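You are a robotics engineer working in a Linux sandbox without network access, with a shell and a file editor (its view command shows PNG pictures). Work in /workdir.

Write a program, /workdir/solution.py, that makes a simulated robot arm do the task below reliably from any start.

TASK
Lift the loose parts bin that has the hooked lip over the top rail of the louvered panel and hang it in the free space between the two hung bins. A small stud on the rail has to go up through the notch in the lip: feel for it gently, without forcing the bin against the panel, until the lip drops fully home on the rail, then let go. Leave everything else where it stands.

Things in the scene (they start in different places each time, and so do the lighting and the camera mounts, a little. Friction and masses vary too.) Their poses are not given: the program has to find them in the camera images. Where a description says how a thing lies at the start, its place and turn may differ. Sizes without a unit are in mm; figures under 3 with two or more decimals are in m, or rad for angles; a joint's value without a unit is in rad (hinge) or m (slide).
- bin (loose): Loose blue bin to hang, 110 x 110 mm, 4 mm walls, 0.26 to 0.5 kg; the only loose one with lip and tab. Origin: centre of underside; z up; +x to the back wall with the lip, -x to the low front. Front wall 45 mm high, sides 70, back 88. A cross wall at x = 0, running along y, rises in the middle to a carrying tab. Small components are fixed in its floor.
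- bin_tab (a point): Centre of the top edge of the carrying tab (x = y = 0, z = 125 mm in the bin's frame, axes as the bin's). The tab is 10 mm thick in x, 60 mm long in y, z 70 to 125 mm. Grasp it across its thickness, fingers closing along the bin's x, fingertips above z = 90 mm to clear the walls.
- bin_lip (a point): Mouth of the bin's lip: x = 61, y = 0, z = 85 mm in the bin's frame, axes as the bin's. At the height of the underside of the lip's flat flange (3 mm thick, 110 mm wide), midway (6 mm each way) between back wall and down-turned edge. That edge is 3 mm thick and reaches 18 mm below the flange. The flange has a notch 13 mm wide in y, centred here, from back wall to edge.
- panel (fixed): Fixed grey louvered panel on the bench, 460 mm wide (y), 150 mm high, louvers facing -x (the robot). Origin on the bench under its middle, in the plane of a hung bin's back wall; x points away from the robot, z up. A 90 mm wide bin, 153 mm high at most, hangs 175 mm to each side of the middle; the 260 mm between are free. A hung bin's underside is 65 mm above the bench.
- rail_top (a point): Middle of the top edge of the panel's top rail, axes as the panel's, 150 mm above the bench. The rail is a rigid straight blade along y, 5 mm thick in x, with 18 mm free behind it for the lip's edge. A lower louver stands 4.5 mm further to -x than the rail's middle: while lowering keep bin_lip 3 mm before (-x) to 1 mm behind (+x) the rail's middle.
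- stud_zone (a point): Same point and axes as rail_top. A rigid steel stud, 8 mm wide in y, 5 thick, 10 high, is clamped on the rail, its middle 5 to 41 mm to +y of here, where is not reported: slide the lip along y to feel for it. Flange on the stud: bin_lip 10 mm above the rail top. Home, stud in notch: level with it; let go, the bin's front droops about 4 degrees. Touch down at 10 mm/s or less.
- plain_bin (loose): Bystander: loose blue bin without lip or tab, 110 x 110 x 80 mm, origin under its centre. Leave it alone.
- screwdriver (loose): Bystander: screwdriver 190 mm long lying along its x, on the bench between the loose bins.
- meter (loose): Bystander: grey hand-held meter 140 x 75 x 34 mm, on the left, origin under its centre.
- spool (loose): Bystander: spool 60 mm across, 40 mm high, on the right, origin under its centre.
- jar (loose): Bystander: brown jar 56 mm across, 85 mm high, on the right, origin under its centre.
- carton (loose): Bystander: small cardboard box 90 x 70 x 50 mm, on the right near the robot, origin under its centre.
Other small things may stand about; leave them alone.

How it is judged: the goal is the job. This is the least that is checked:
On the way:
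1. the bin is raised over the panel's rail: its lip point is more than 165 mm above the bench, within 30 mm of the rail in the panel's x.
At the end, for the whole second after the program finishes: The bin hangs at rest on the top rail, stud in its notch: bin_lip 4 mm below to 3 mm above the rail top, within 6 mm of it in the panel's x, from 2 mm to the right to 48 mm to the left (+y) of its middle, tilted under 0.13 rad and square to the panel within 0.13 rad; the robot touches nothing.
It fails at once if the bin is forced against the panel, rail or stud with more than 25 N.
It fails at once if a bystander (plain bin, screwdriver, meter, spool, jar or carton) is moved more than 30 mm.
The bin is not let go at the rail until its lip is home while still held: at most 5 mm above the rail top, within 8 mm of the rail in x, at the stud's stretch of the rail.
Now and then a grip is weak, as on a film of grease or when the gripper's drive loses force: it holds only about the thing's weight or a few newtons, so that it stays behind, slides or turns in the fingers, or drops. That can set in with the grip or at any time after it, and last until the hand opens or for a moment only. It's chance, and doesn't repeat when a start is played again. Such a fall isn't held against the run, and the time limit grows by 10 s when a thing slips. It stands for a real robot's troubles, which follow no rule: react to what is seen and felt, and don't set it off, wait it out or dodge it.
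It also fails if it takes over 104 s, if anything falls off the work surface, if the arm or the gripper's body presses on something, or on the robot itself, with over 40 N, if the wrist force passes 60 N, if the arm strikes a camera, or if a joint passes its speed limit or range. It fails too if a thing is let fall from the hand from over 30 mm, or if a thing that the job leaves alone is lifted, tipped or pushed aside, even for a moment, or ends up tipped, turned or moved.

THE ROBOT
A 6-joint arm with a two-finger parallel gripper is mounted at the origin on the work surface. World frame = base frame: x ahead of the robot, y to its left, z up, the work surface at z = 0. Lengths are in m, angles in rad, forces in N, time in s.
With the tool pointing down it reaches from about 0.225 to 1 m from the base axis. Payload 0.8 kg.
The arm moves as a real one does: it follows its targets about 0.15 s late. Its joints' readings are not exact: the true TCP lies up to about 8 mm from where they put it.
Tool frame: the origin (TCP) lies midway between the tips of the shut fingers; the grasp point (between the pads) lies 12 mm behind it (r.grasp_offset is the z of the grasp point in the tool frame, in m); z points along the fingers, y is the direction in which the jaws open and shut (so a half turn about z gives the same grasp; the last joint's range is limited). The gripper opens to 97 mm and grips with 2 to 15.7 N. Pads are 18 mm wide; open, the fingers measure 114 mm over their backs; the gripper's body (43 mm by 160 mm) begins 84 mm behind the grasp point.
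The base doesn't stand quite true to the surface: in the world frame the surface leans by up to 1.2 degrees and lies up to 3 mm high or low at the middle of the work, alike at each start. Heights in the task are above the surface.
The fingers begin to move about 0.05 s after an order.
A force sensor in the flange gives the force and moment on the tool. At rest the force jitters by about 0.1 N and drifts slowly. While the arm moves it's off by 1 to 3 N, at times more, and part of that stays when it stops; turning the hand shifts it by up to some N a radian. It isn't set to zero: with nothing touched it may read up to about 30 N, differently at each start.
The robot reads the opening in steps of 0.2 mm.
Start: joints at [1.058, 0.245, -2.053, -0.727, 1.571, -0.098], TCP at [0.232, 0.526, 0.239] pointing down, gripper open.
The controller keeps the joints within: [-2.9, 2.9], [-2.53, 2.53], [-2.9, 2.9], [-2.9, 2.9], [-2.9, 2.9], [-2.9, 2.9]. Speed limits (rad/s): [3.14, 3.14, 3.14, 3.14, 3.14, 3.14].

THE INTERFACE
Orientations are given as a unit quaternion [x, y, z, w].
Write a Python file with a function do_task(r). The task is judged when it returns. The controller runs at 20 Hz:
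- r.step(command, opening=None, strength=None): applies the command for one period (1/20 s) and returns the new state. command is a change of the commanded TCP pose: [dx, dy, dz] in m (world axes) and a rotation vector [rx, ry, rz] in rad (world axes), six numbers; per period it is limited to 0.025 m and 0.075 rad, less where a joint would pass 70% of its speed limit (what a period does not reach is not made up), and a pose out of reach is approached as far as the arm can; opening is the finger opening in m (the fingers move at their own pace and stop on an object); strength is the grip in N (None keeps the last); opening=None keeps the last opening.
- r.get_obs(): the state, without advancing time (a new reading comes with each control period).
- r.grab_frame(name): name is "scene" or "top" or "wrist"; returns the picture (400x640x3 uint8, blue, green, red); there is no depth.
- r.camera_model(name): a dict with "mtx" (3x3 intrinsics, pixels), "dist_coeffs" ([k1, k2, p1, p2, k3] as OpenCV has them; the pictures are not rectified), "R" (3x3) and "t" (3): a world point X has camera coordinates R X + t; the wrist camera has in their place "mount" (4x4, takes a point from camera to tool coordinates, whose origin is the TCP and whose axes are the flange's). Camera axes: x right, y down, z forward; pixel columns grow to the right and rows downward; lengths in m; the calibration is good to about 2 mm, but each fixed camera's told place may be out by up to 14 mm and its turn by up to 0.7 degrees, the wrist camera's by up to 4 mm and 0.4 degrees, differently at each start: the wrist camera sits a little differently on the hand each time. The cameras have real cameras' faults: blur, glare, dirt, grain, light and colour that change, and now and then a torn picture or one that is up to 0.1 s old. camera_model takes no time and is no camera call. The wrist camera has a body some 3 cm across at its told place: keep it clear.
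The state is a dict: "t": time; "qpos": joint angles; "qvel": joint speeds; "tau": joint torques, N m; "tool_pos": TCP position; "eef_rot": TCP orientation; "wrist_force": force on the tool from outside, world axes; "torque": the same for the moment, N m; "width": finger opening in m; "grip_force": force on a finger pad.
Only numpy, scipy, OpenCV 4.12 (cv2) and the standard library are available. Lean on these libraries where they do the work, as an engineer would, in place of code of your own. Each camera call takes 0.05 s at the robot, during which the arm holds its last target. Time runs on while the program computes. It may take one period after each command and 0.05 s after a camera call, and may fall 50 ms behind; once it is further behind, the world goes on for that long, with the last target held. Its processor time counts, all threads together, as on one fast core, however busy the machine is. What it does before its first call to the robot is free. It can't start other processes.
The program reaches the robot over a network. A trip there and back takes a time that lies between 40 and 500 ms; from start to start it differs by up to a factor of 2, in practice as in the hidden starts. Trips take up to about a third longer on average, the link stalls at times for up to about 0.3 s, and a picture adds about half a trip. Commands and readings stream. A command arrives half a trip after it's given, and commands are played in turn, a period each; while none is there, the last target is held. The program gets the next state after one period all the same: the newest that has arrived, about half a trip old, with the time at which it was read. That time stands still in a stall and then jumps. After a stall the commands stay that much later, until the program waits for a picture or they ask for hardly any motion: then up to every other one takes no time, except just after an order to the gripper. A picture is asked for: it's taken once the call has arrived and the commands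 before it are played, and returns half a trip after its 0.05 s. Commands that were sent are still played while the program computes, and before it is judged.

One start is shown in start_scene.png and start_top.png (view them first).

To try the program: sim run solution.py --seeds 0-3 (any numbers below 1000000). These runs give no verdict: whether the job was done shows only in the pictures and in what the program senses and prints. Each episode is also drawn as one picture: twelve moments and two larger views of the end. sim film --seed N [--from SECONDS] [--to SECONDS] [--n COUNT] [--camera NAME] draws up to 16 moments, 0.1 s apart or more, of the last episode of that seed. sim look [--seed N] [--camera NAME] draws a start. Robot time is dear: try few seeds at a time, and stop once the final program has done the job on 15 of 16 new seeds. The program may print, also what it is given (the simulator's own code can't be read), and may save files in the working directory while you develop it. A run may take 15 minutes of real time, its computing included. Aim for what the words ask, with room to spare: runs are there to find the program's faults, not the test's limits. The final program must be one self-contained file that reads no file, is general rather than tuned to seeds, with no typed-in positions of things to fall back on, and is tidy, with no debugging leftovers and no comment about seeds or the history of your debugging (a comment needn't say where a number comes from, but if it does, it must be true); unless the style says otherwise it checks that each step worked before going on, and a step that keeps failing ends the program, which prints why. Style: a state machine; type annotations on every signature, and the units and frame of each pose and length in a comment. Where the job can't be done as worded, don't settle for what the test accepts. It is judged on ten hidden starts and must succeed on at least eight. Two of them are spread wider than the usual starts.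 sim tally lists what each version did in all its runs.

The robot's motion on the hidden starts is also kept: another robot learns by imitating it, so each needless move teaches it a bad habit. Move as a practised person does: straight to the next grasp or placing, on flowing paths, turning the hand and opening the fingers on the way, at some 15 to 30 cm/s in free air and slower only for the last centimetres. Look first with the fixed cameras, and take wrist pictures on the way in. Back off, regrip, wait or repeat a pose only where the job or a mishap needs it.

View /workdir/start_scene.png

View /workdir/start_top.png

```bash
cd /workdir; ls -la; sim --help; sim run --help; sim look --help; sim film --help; nproc; python3 -V
```

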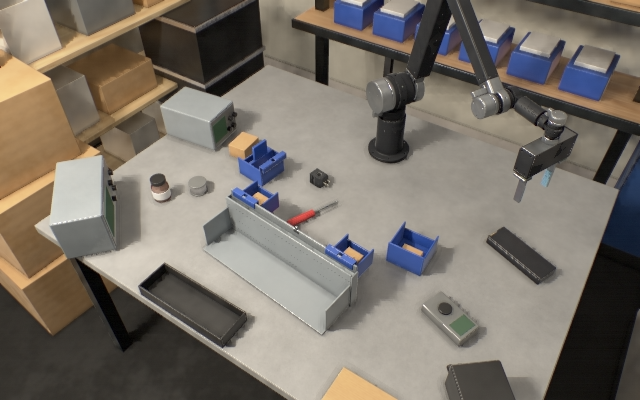

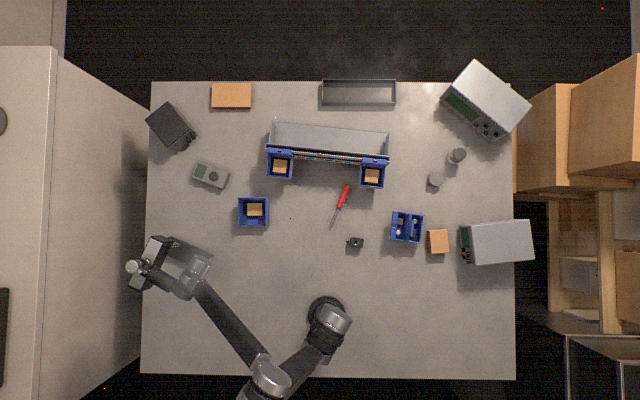

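```text
total 780
drwxr-xr-x  3 agent agent   4096 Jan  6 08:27 .
drwxr-xr-x 23 root  root    4096 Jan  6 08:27 ..
drwxr-xr-x  2 agent agent   4096 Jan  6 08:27 pics
-rw-r--r--  1 agent agent 325503 Jan  1  1970 start_scene.png
-rw-r--r--  1 agent agent 456448 Jan  1  1970 start_top.png
usage: sim [-h] {run,look,film,tally} ...

positional arguments:
  {run,look,film,tally}

options:
  -h, --help            show this help message and exit
usage: sim run [-h] [--seeds SEEDS] [--film] program

positional arguments:
  program

options:
  -h, --help     show this help message and exit
  --seeds SEEDS
  --film
usage: sim look [-h] [--seed SEED] [--camera CAMERA]

options:
  -h, --help       show this help message and exit
  --seed SEED
  --camera CAMERA
usage: sim film [-h] [--seed SEED] [--from START] [--to STOP] [--n N]
                [--camera CAMERA]

options:
  -h, --help       show this help message and exit
  --seed SEED
  --from START
  --to STOP
  --n N
  --camera CAMERA
4
Python 3.13.15
```

```bash
cd /workdir; for s in 1 2 3; do for c in top scene wrist; do sim look --seed $s --camera $c; done; done; ls pics; python3 -c "import cv2, scipy, numpy; print(cv2.__version__, scipy.__version__, numpy.__version__)"; pip list 2>/dev/null
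```

```bash
cd /workdir; python3 -c "
import cv2
a=cv2.imread('start_top.png')[100:270,220:470]; b=cv2.imread('start_scene.png')[120:290,195:445]
import numpy as np
cv2.imwrite('/tmp/a.png',cv2.resize(np.vstack([a,b]),None,fx=4,fy=4,interpolation=cv2.INTER_CUBIC))"
```

View /tmp/a.png

```text
picture: /workdir/pics/look_1.png
picture: /workdir/pics/look_2.png
picture: /workdir/pics/look_3.png
picture: /workdir/pics/look_4.png
picture: /workdir/pics/look_5.png
picture: /workdir/pics/look_6.png
picture: /workdir/pics/look_7.png
picture: /workdir/pics/look_8.png
picture: /workdir/pics/look_9.png
look_1.png
look_2.png
look_3.png
look_4.png
look_5.png
look_6.png
look_7.png
look_8.png
look_9.png
4.12.0 1.16.1 2.3.5
```

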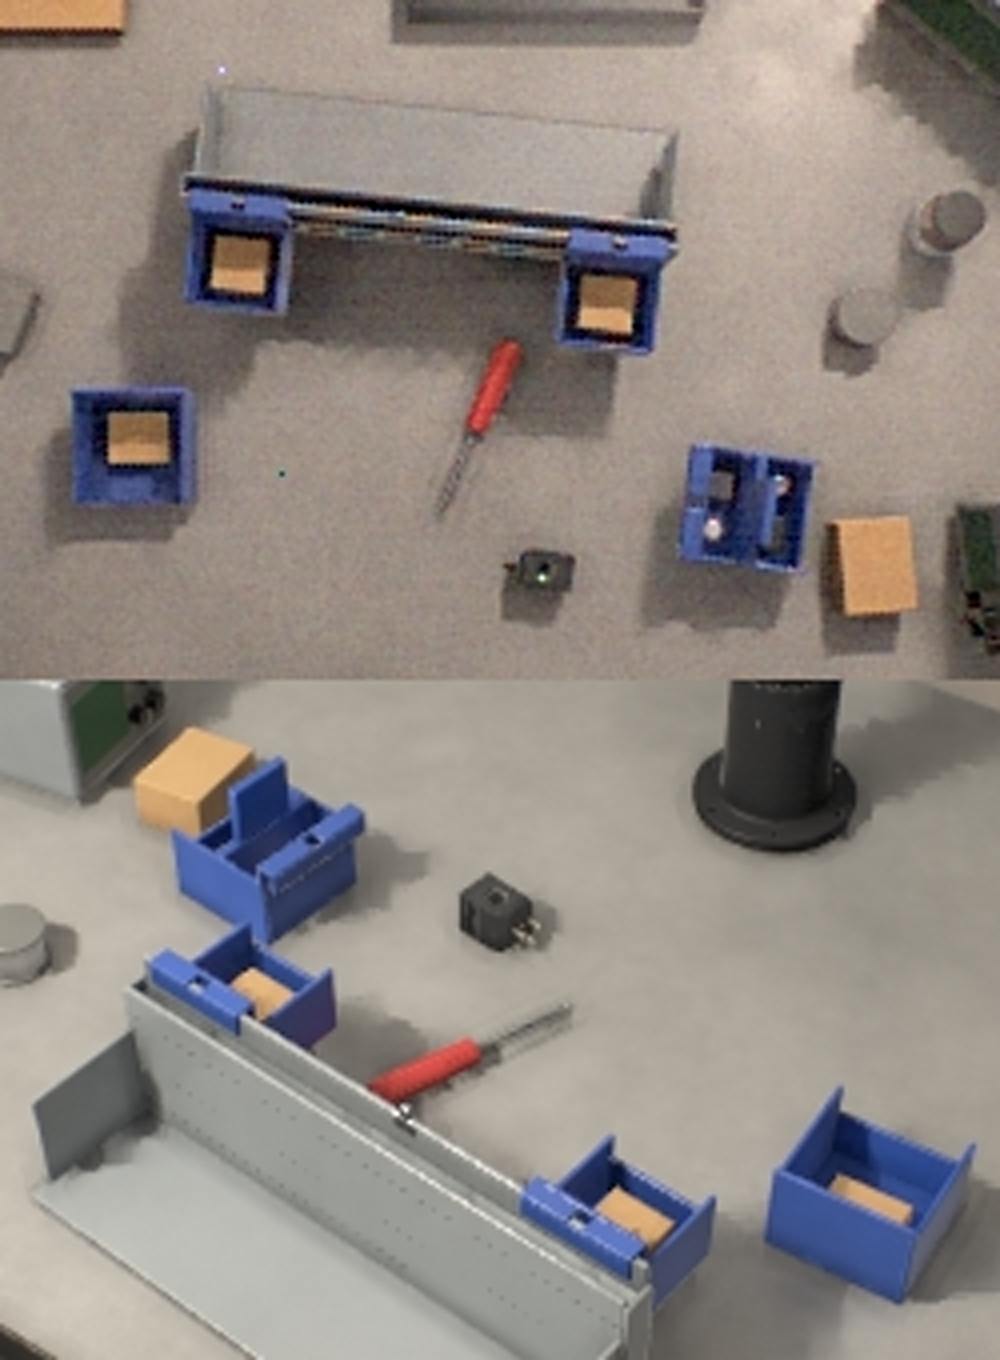

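```bash
cd /workdir; python3 -c "
import cv2, numpy as np
im=[cv2.imread(f'pics/look_{i}.png') for i in range(1,10)]
print(im[0].shape)
cv2.imwrite('/tmp/a.png',np.vstack([np.hstack(im[i:i+3]) for i in (0,3,6)]))"
```

View /tmp/a.png

```text
(400, 640, 3)
```

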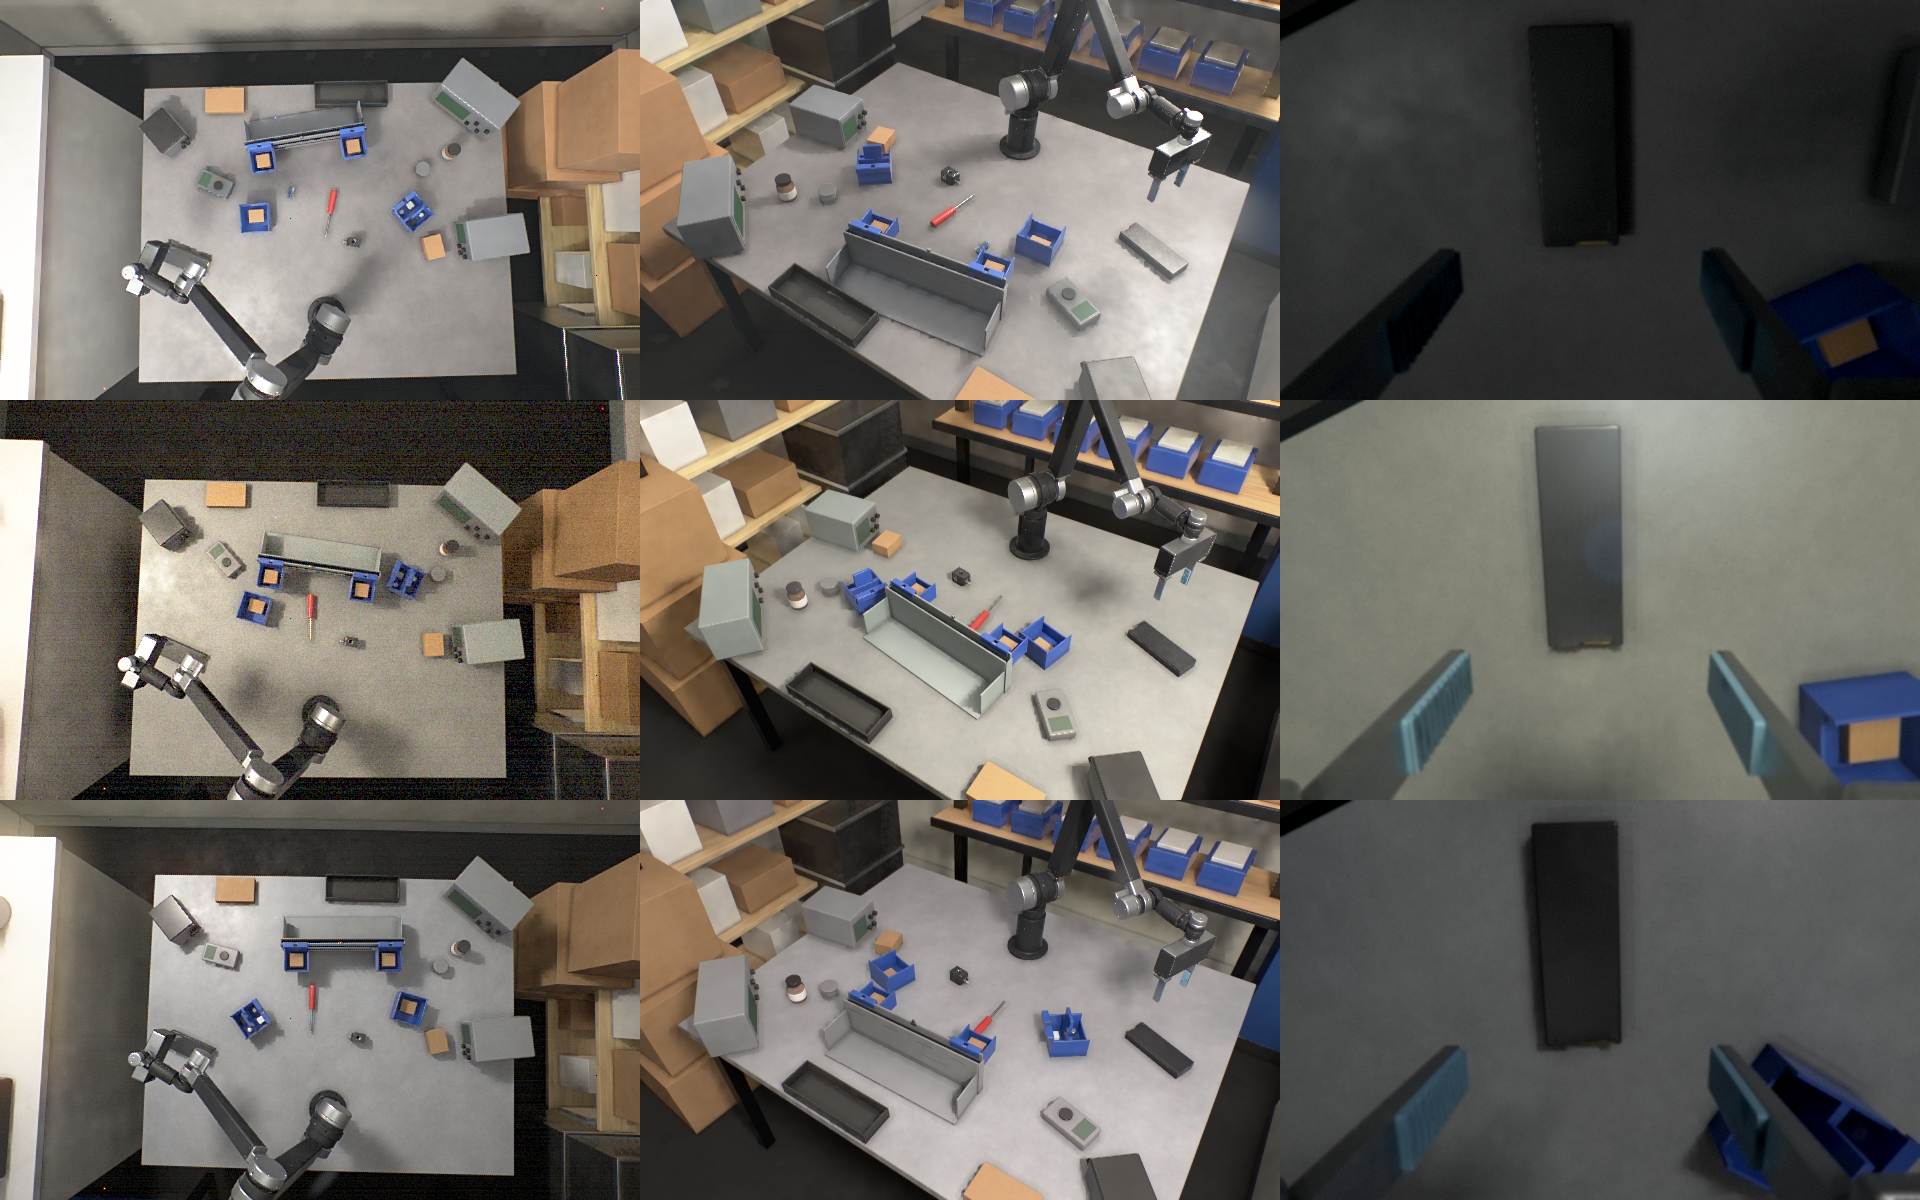

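```bash
cd /workdir; mkdir -p data; cat > probe.py <<'E'
import numpy as np, pickle, time, os
def do_task(r):
    np.set_printoptions(precision=4,suppress=True)
    d={'obs':r.get_obs()}
    print(d['obs'], r.grasp_offset, [a for a in dir(r) if a[0]!='_'])
    for c in ('top','scene','wrist'):
        d[c+'_m']=r.camera_model(c); print(c,d[c+'_m'])
        d[c]=r.grab_frame(c); print(r.get_obs()['t'])
    n=len(os.listdir('data'))
    pickle.dump(d,open(f'data/p{n}.pkl','wb'))
E
sim run probe.py --seeds 0-1; ls data
```

```text
seed 0: ran (1.98 s)
  peaks (forces smoothed over 0.04 s; joint_speed as a share of its limit): {'wrist_N': 0.02, 'joint_speed': 0.0}
  printed:
    {'t': 0.0, 'qpos': array([ 1.0576,  0.2458, -2.0532, -0.7261,  1.5708, -0.0984]), 'qvel': array([ 0.0004, -0.0003, -0.001 , -0.0007, -0.0007, -0.0001]), 'tau': array([  0.0527, -13.835 ,   7.9398,  -1.5471,  -0.0122,   0.0217]), 'tool_pos': array([0.2315, 0.5258, 0.2377]), 'eef_rot': array([ 0.8376,  0.5464, -0.0009,  0.0005]), 'wrist_force': array([  3.5178,   6.0658, -10.1159]), 'torque': array([ 0.1412, -0.1945, -0.0661]), 'grip_force': 0.0, 'width': 0.09648000000000001} -0.0115 ['MotionError', 'camera_model', 'get_obs', 'grab_frame', 'grasp_offset', 'step']
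    top {'mtx': array([[360.0944,   0.    , 323.3778],
           [  0.    , 359.6389, 199.7389],
           [  0.    ,   0.    ,   1.    ]]), 'dist_coeffs': array([-0.0562,  0.0644,  0.0006,  0.0008, -0.0208]), 'R': array([[-0.013 , -0.9998, -0.0173],
           [-0.9971,  0.0142, -0.0744],
           [ 0.0747,  0.0163, -0.9971]]), 't': array([0.002 , 0.4606, 1.4051])}
    0.175
    scene {'mtx': array([[513.8889,   0.    , 319.5   ],
           [  0.    , 513.8889, 199.5   ],
           [  0.    ,   0.    ,   1.    ]]), 'dist_coeffs': array([0., 0., 0., 0., 0.]), 'R': array([[-0.5552,  0.8313,  0.0257],
           [ 0.5846,  0.412 , -0.6989],
           [-0.5916, -0.373 , -0.7148]]), 't': array([ 0.2221, -0.1811,  1.9024])}
    0.4
    wrist {'mtx': array([[407.6   ,   0.    , 325.3889],
           [  0.    , 407.6   , 196.7889],
           [  0.    ,   0.    ,   1.    ]]), 'dist_coeffs': array([0., 0., 0., 0., 0.]), 'mount': array([[-0.0008, -0.9676, -0.2527,  0.0678],
           [ 1.    , -0.0007, -0.0004,  0.0067],
           [ 0.0002, -0.2527,  0.9676, -0.1532],
           [ 0.    ,  0.    ,  0.    ,  1.    ]])}
    0.6167
seed 1: ran (1.99 s)
  peaks (forces smoothed over 0.04 s; joint_speed as a share of its limit): {'wrist_N': 0.02, 'joint_speed': 0.0}
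  printed:
    {'t': 0.0, 'qpos': array([ 1.0576,  0.2458, -2.0532, -0.7262,  1.5708, -0.0984]), 'qvel': array([-0.0002,  0.0002, -0.0009, -0.0003,  0.001 ,  0.0006]), 'tau': array([  0.0645, -13.906 ,   7.9666,  -1.5391,   0.0477,   0.0505]), 'tool_pos': array([0.2315, 0.5258, 0.2377]), 'eef_rot': array([ 0.8376,  0.5463, -0.0009,  0.0005]), 'wrist_force': array([ 0.7112, -6.2785, -2.6219]), 'torque': array([-0.0517,  0.0334, -0.0722]), 'grip_force': 0.0, 'width': 0.09648000000000001} -0.0115 ['MotionError', 'camera_model', 'get_obs', 'grab_frame', 'grasp_offset', 'step']
    top {'mtx': array([[360.0944,   0.    , 323.3778],
           [  0.    , 359.6389, 199.7389],
           [  0.    ,   0.    ,   1.    ]]), 'dist_coeffs': array([-0.0562,  0.0644,  0.0006,  0.0008, -0.0208]), 'R': array([[-0.0198, -0.9995, -0.0265],
           [-0.9963,  0.0219, -0.0832],
           [ 0.0837,  0.0248, -0.9962]]), 't': array([0.0307, 0.4466, 1.4176])}
    0.1667
    scene {'mtx': array([[513.8889,   0.    , 319.5   ],
           [  0.    , 513.8889, 199.5   ],
           [  0.    ,   0.    ,   1.    ]]), 'dist_coeffs': array([0., 0., 0., 0., 0.]), 'R': array([[-0.54  ,  0.8414,  0.0208],
           [ 0.592 ,  0.3972, -0.7013],
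           [-0.5983, -0.3664, -0.7126]]), 't': array([ 0.2213, -0.2084,  1.869 ])}
    0.3917
    wrist {'mtx': array([[407.6   ,   0.    , 325.3889],
           [  0.    , 407.6   , 196.7889],
           [  0.    ,   0.    ,   1.    ]]), 'dist_coeffs': array([0., 0., 0., 0., 0.]), 'mount': array([[-0.0008, -0.9676, -0.2527,  0.0678],
           [ 1.    , -0.0007, -0.0004,  0.0067],
           [ 0.0002, -0.2527,  0.9676, -0.1532],
           [ 0.    ,  0.    ,  0.    ,  1.    ]])}
    0.6417
2 run
p0.pkl
p1.pkl
```

```bash
cd /workdir; cat > /tmp/t.py <<'E'
import pickle,cv2,numpy as np
for k in (0,1):
    d=pickle.load(open(f'data/p{k}.pkl','rb'))
    im=d['top'].astype(np.float32);m=d['top_m']
    b=(im[...,0]-im[...,2])/(im.sum(2)+30)
    n,l,st,c=cv2.connectedComponentsWithStats((cv2.GaussianBlur(b,(0,0),1)>.1).astype(np.uint8))
    for i in range(1,n):
        if st[i,4]>150:
            u=cv2.undistortPoints(c[i].reshape(1,1,2),m['mtx'],m['dist_coeffs']).ravel()
            C=-m['R'].T@m['t'];v=m['R'].T@np.r_[u,1]
            print(k,st[i],C+v*(.07-C[2])/v[2],C+v*(.12-C[2])/v[2])
    cv2.imwrite(f'/tmp/t{k}.png',d['top'])
cv2.imwrite('/tmp/a.png',np.hstack([cv2.imread(f'/tmp/t{k}.png') for k in (0,1)]))
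E
python3 /tmp/t.py
```

View /tmp/a.png

```text
0 [337 124  30  36 583] [ 0.67792192 -0.09941251  0.07      ] [ 0.66520363 -0.09632463  0.12      ]
0 [246 138  30  36 593] [0.62946933 0.26216152 0.07      ] [0.6185064  0.25215028 0.12      ]
0 [393 191  40  41 865] [ 0.39075687 -0.31766623  0.07      ] [ 0.38844202 -0.30667145  0.12      ]
0 [239 202  31  31 637] [0.37874163 0.2895359  0.07      ] [0.37686206 0.27853294 0.12      ]
1 [269 120  30  33 483] [0.7226177  0.15046105 0.07      ] [0.70913155 0.14394398 0.12      ]
1 [362 134  30  35 576] [ 0.6487172  -0.21174889  0.07      ] [ 0.63793731 -0.20500168  0.12      ]
1 [372 183  37  34 643] [ 0.45059547 -0.26088373  0.07      ] [ 0.44707089 -0.25233718  0.12      ]
1 [250 190  33  34 389] [0.42238353 0.2257     0.07      ] [0.41989208 0.21642765 0.12      ]
```

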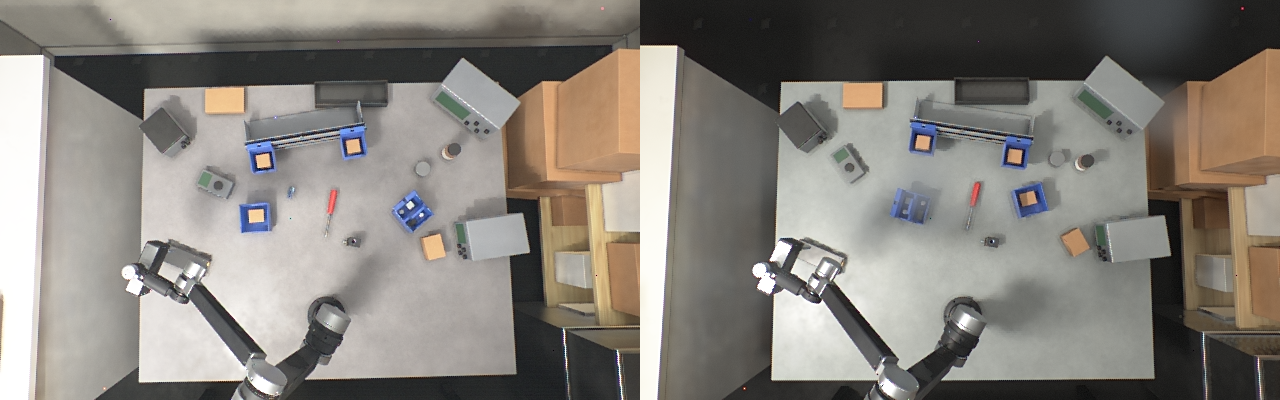

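```bash
cd /workdir; cat > survey.py <<'E'
import numpy as np, pickle, time, os
from scipy.spatial.transform import Rotation as Rot
def do_task(r):
    o=r.get_obs(); P=np.array(o['tool_pos']); R=Rot.from_quat(o['eef_rot']); out=[]; log=[]
    def go(p,yaw,pitch=0,op=None):
        nonlocal P,R
        R1=Rot.from_euler('z',yaw,degrees=True)*Rot.from_euler('x',np.pi)*Rot.from_euler('y',pitch,degrees=True)
        rv=(R1*R.inv()).as_rotvec(); d=np.array(p)-P
        n=int(max(np.linalg.norm(d)/.3,np.linalg.norm(rv)/.7,.5)*20)+1
        s=np.diff((1-np.cos(np.linspace(0,np.pi,n+1)))/2)
        for k in s: 
            P=P+d*k; log.append((P,r.step(np.r_[d*k,rv*k],opening=op)))
        R=R1
        for k in range(8): log.append((P,r.step(np.zeros(6))))
        im=r.grab_frame('wrist'); o=r.get_obs(); out.append((im,o)); print(np.round(o['tool_pos']-P,4),np.round(o['wrist_force'],1),np.round(o['qpos'],2))
    go((.67,.1,.26),97.6,op=.05)
    go((.63,.08,.175),97.6,op=.01)
    go((.59,.08,.21),97.6)
    go((.6,.08,.24),7.6,pitch=35)
    go((.63,.2,.22),7.6)
    go((.63,-.05,.22),-82.4)
    go((.39,-.317,.22),-45,op=.05)
    go((.39,-.317,.17),-45)
    go((.39,-.317,.17),45)
    pickle.dump((out,log,r.camera_model('wrist')),open('data/survey.pkl','wb'))
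E
sim run survey.py --seeds 1; python3 -c "
import pickle,cv2,numpy as np
out,log,m=pickle.load(open('data/survey.pkl','rb'))
im=[np.uint8(255*np.clip(i/np.percentile(i,99.5),0,1)**.7) for i,o in out]
for k,i in enumerate(im): cv2.imwrite(f'/tmp/s{k}.png',cv2.resize(i,None,fx=2.5,fy=2.5,interpolation=cv2.INTER_CUBIC))
print([i.mean() for i,o in out])
cv2.imwrite('/tmp/a.png',np.vstack([np.hstack(im[i:i+3]) for i in (0,3,6)]))"
```

View /tmp/a.png

```text
seed 1: ran (19.81 s)
  peaks (forces smoothed over 0.04 s; joint_speed as a share of its limit): {'wrist_N': 1.18, 'joint_speed': 0.56}
  printed:
    [-0.0001  0.0008  0.0009] [ 1.6 -3.4 -2.8] [ 0.07  0.39 -1.77 -0.59  1.57 -1.64]
    [0.0008 0.0005 0.0014] [ 2.2 -3.3 -3.3] [ 0.04  0.44 -1.96 -0.83  1.57 -1.67]
    [ 0.0005 -0.001   0.0008] [ 2.6 -4.  -2.2] [ 0.04  0.32 -2.03 -0.78  1.57 -1.66]
    [0.0002 0.0005 0.001 ] [-4.1 -6.7 -3.7] [ 0.02  0.39 -2.31 -1.74  1.64 -0.1 ]
    [-0.0004  0.0001  0.0004] [-2.9 -6.4 -2. ] [ 0.22  0.41 -1.86 -0.7   1.57  0.09]
    [0.001  0.0005 0.0013] [-5.5 -1.  -1.8] [-0.17  0.37 -1.93 -0.73  1.57  1.27]
    [0.0002 0.0006 0.001 ] [-5.4 -3.3 -2.5] [-0.79  0.15 -2.24 -0.82  1.57 -0.01]
    [0.0003 0.0001 0.0014] [-5.2 -3.7 -2.9] [-0.79  0.25 -2.29 -0.98  1.57 -0.01]
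    [-0.0001  0.0005  0.0006] [-0.9 -6.9 -1.9] [-0.8   0.25 -2.29 -0.98  1.57 -1.58]
seed 1 drawn, picture: /workdir/pics/film_3_1.png
1 run
[np.float64(34.57331901041667), np.float64(36.43578125), np.float64(33.82567578125), np.float64(41.86652994791667), np.float64(38.99748177083333), np.float64(33.538428385416665), np.float64(36.20458984375), np.float64(39.19478255208333), np.float64(39.806076822916665)]
```

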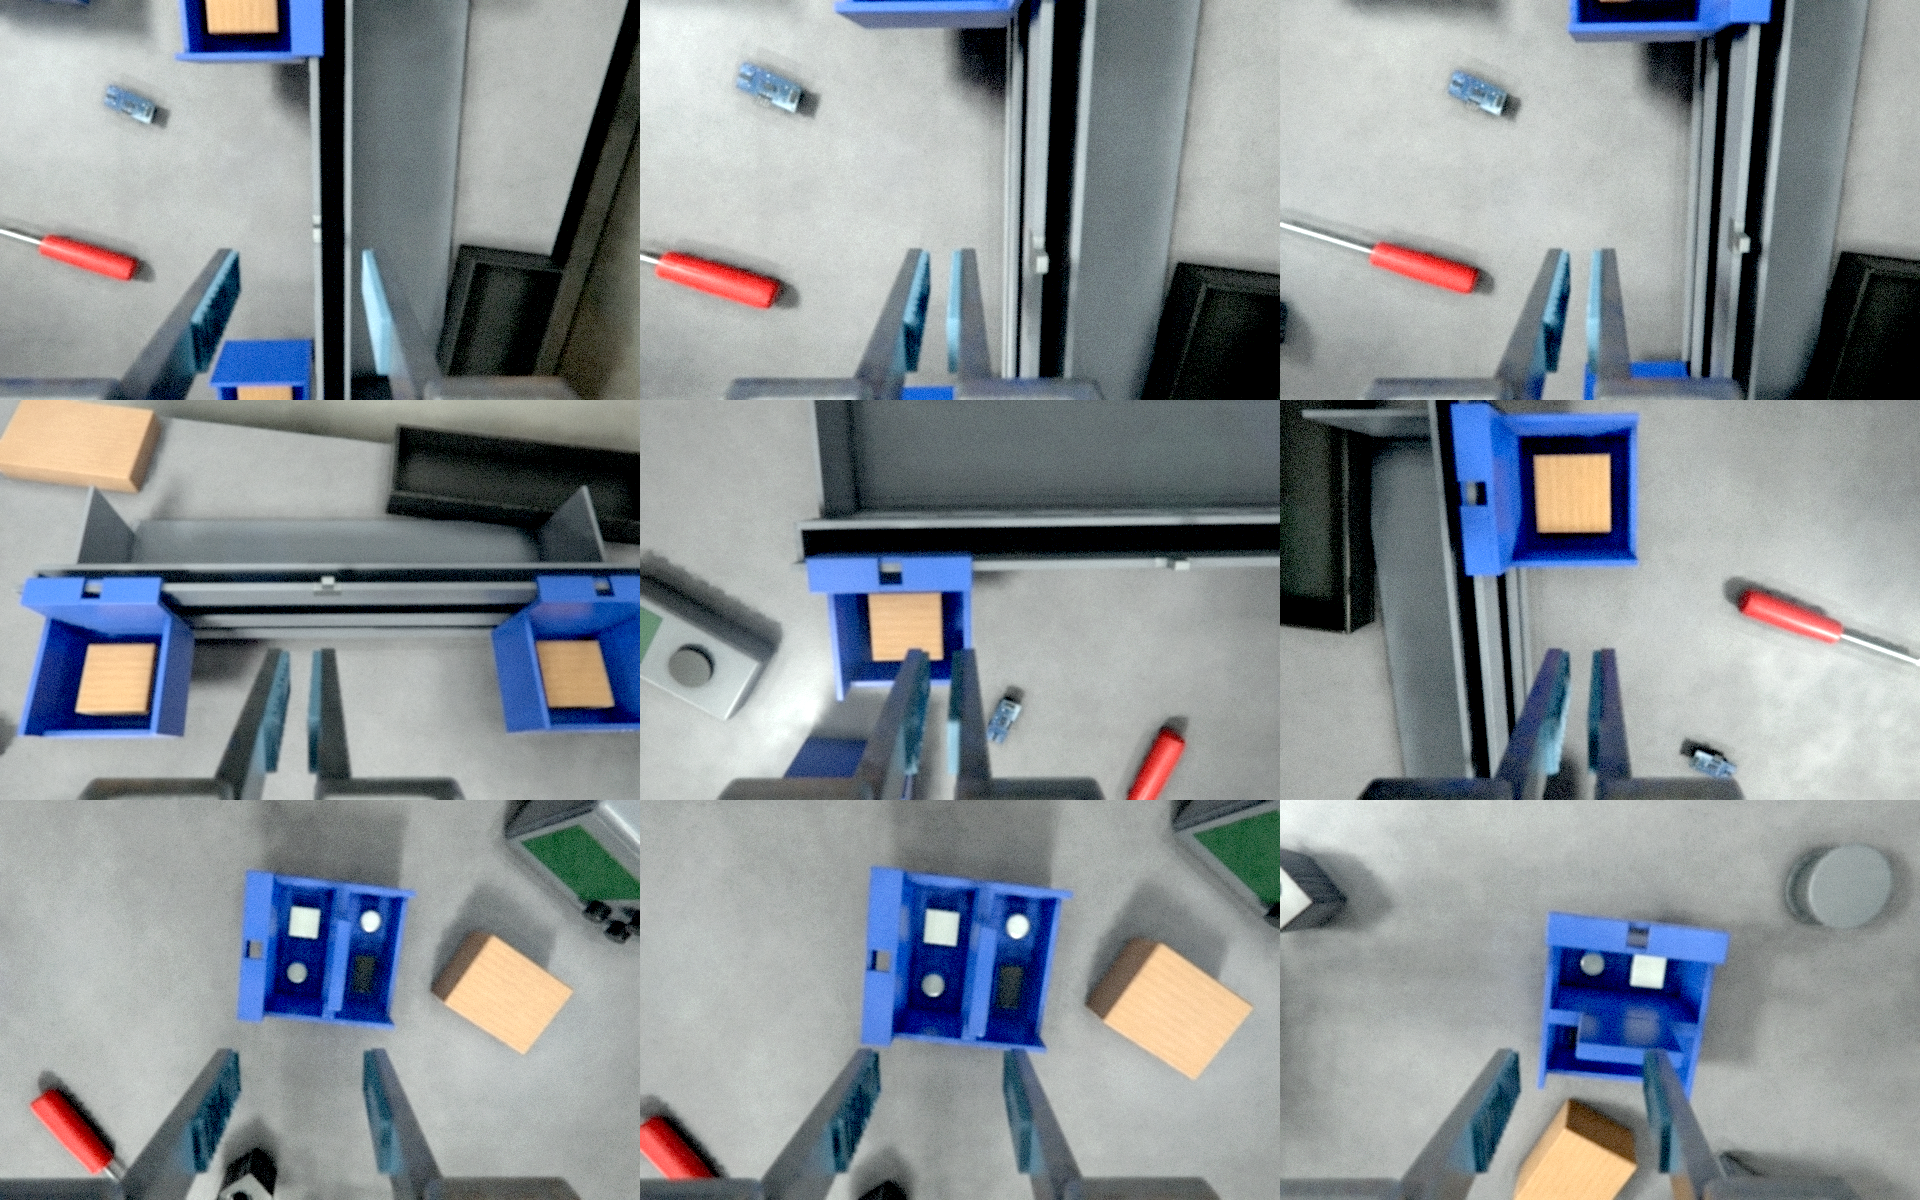

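View /tmp/s2.png

View /tmp/s3.png

View /tmp/s4.png

View /tmp/s7.png

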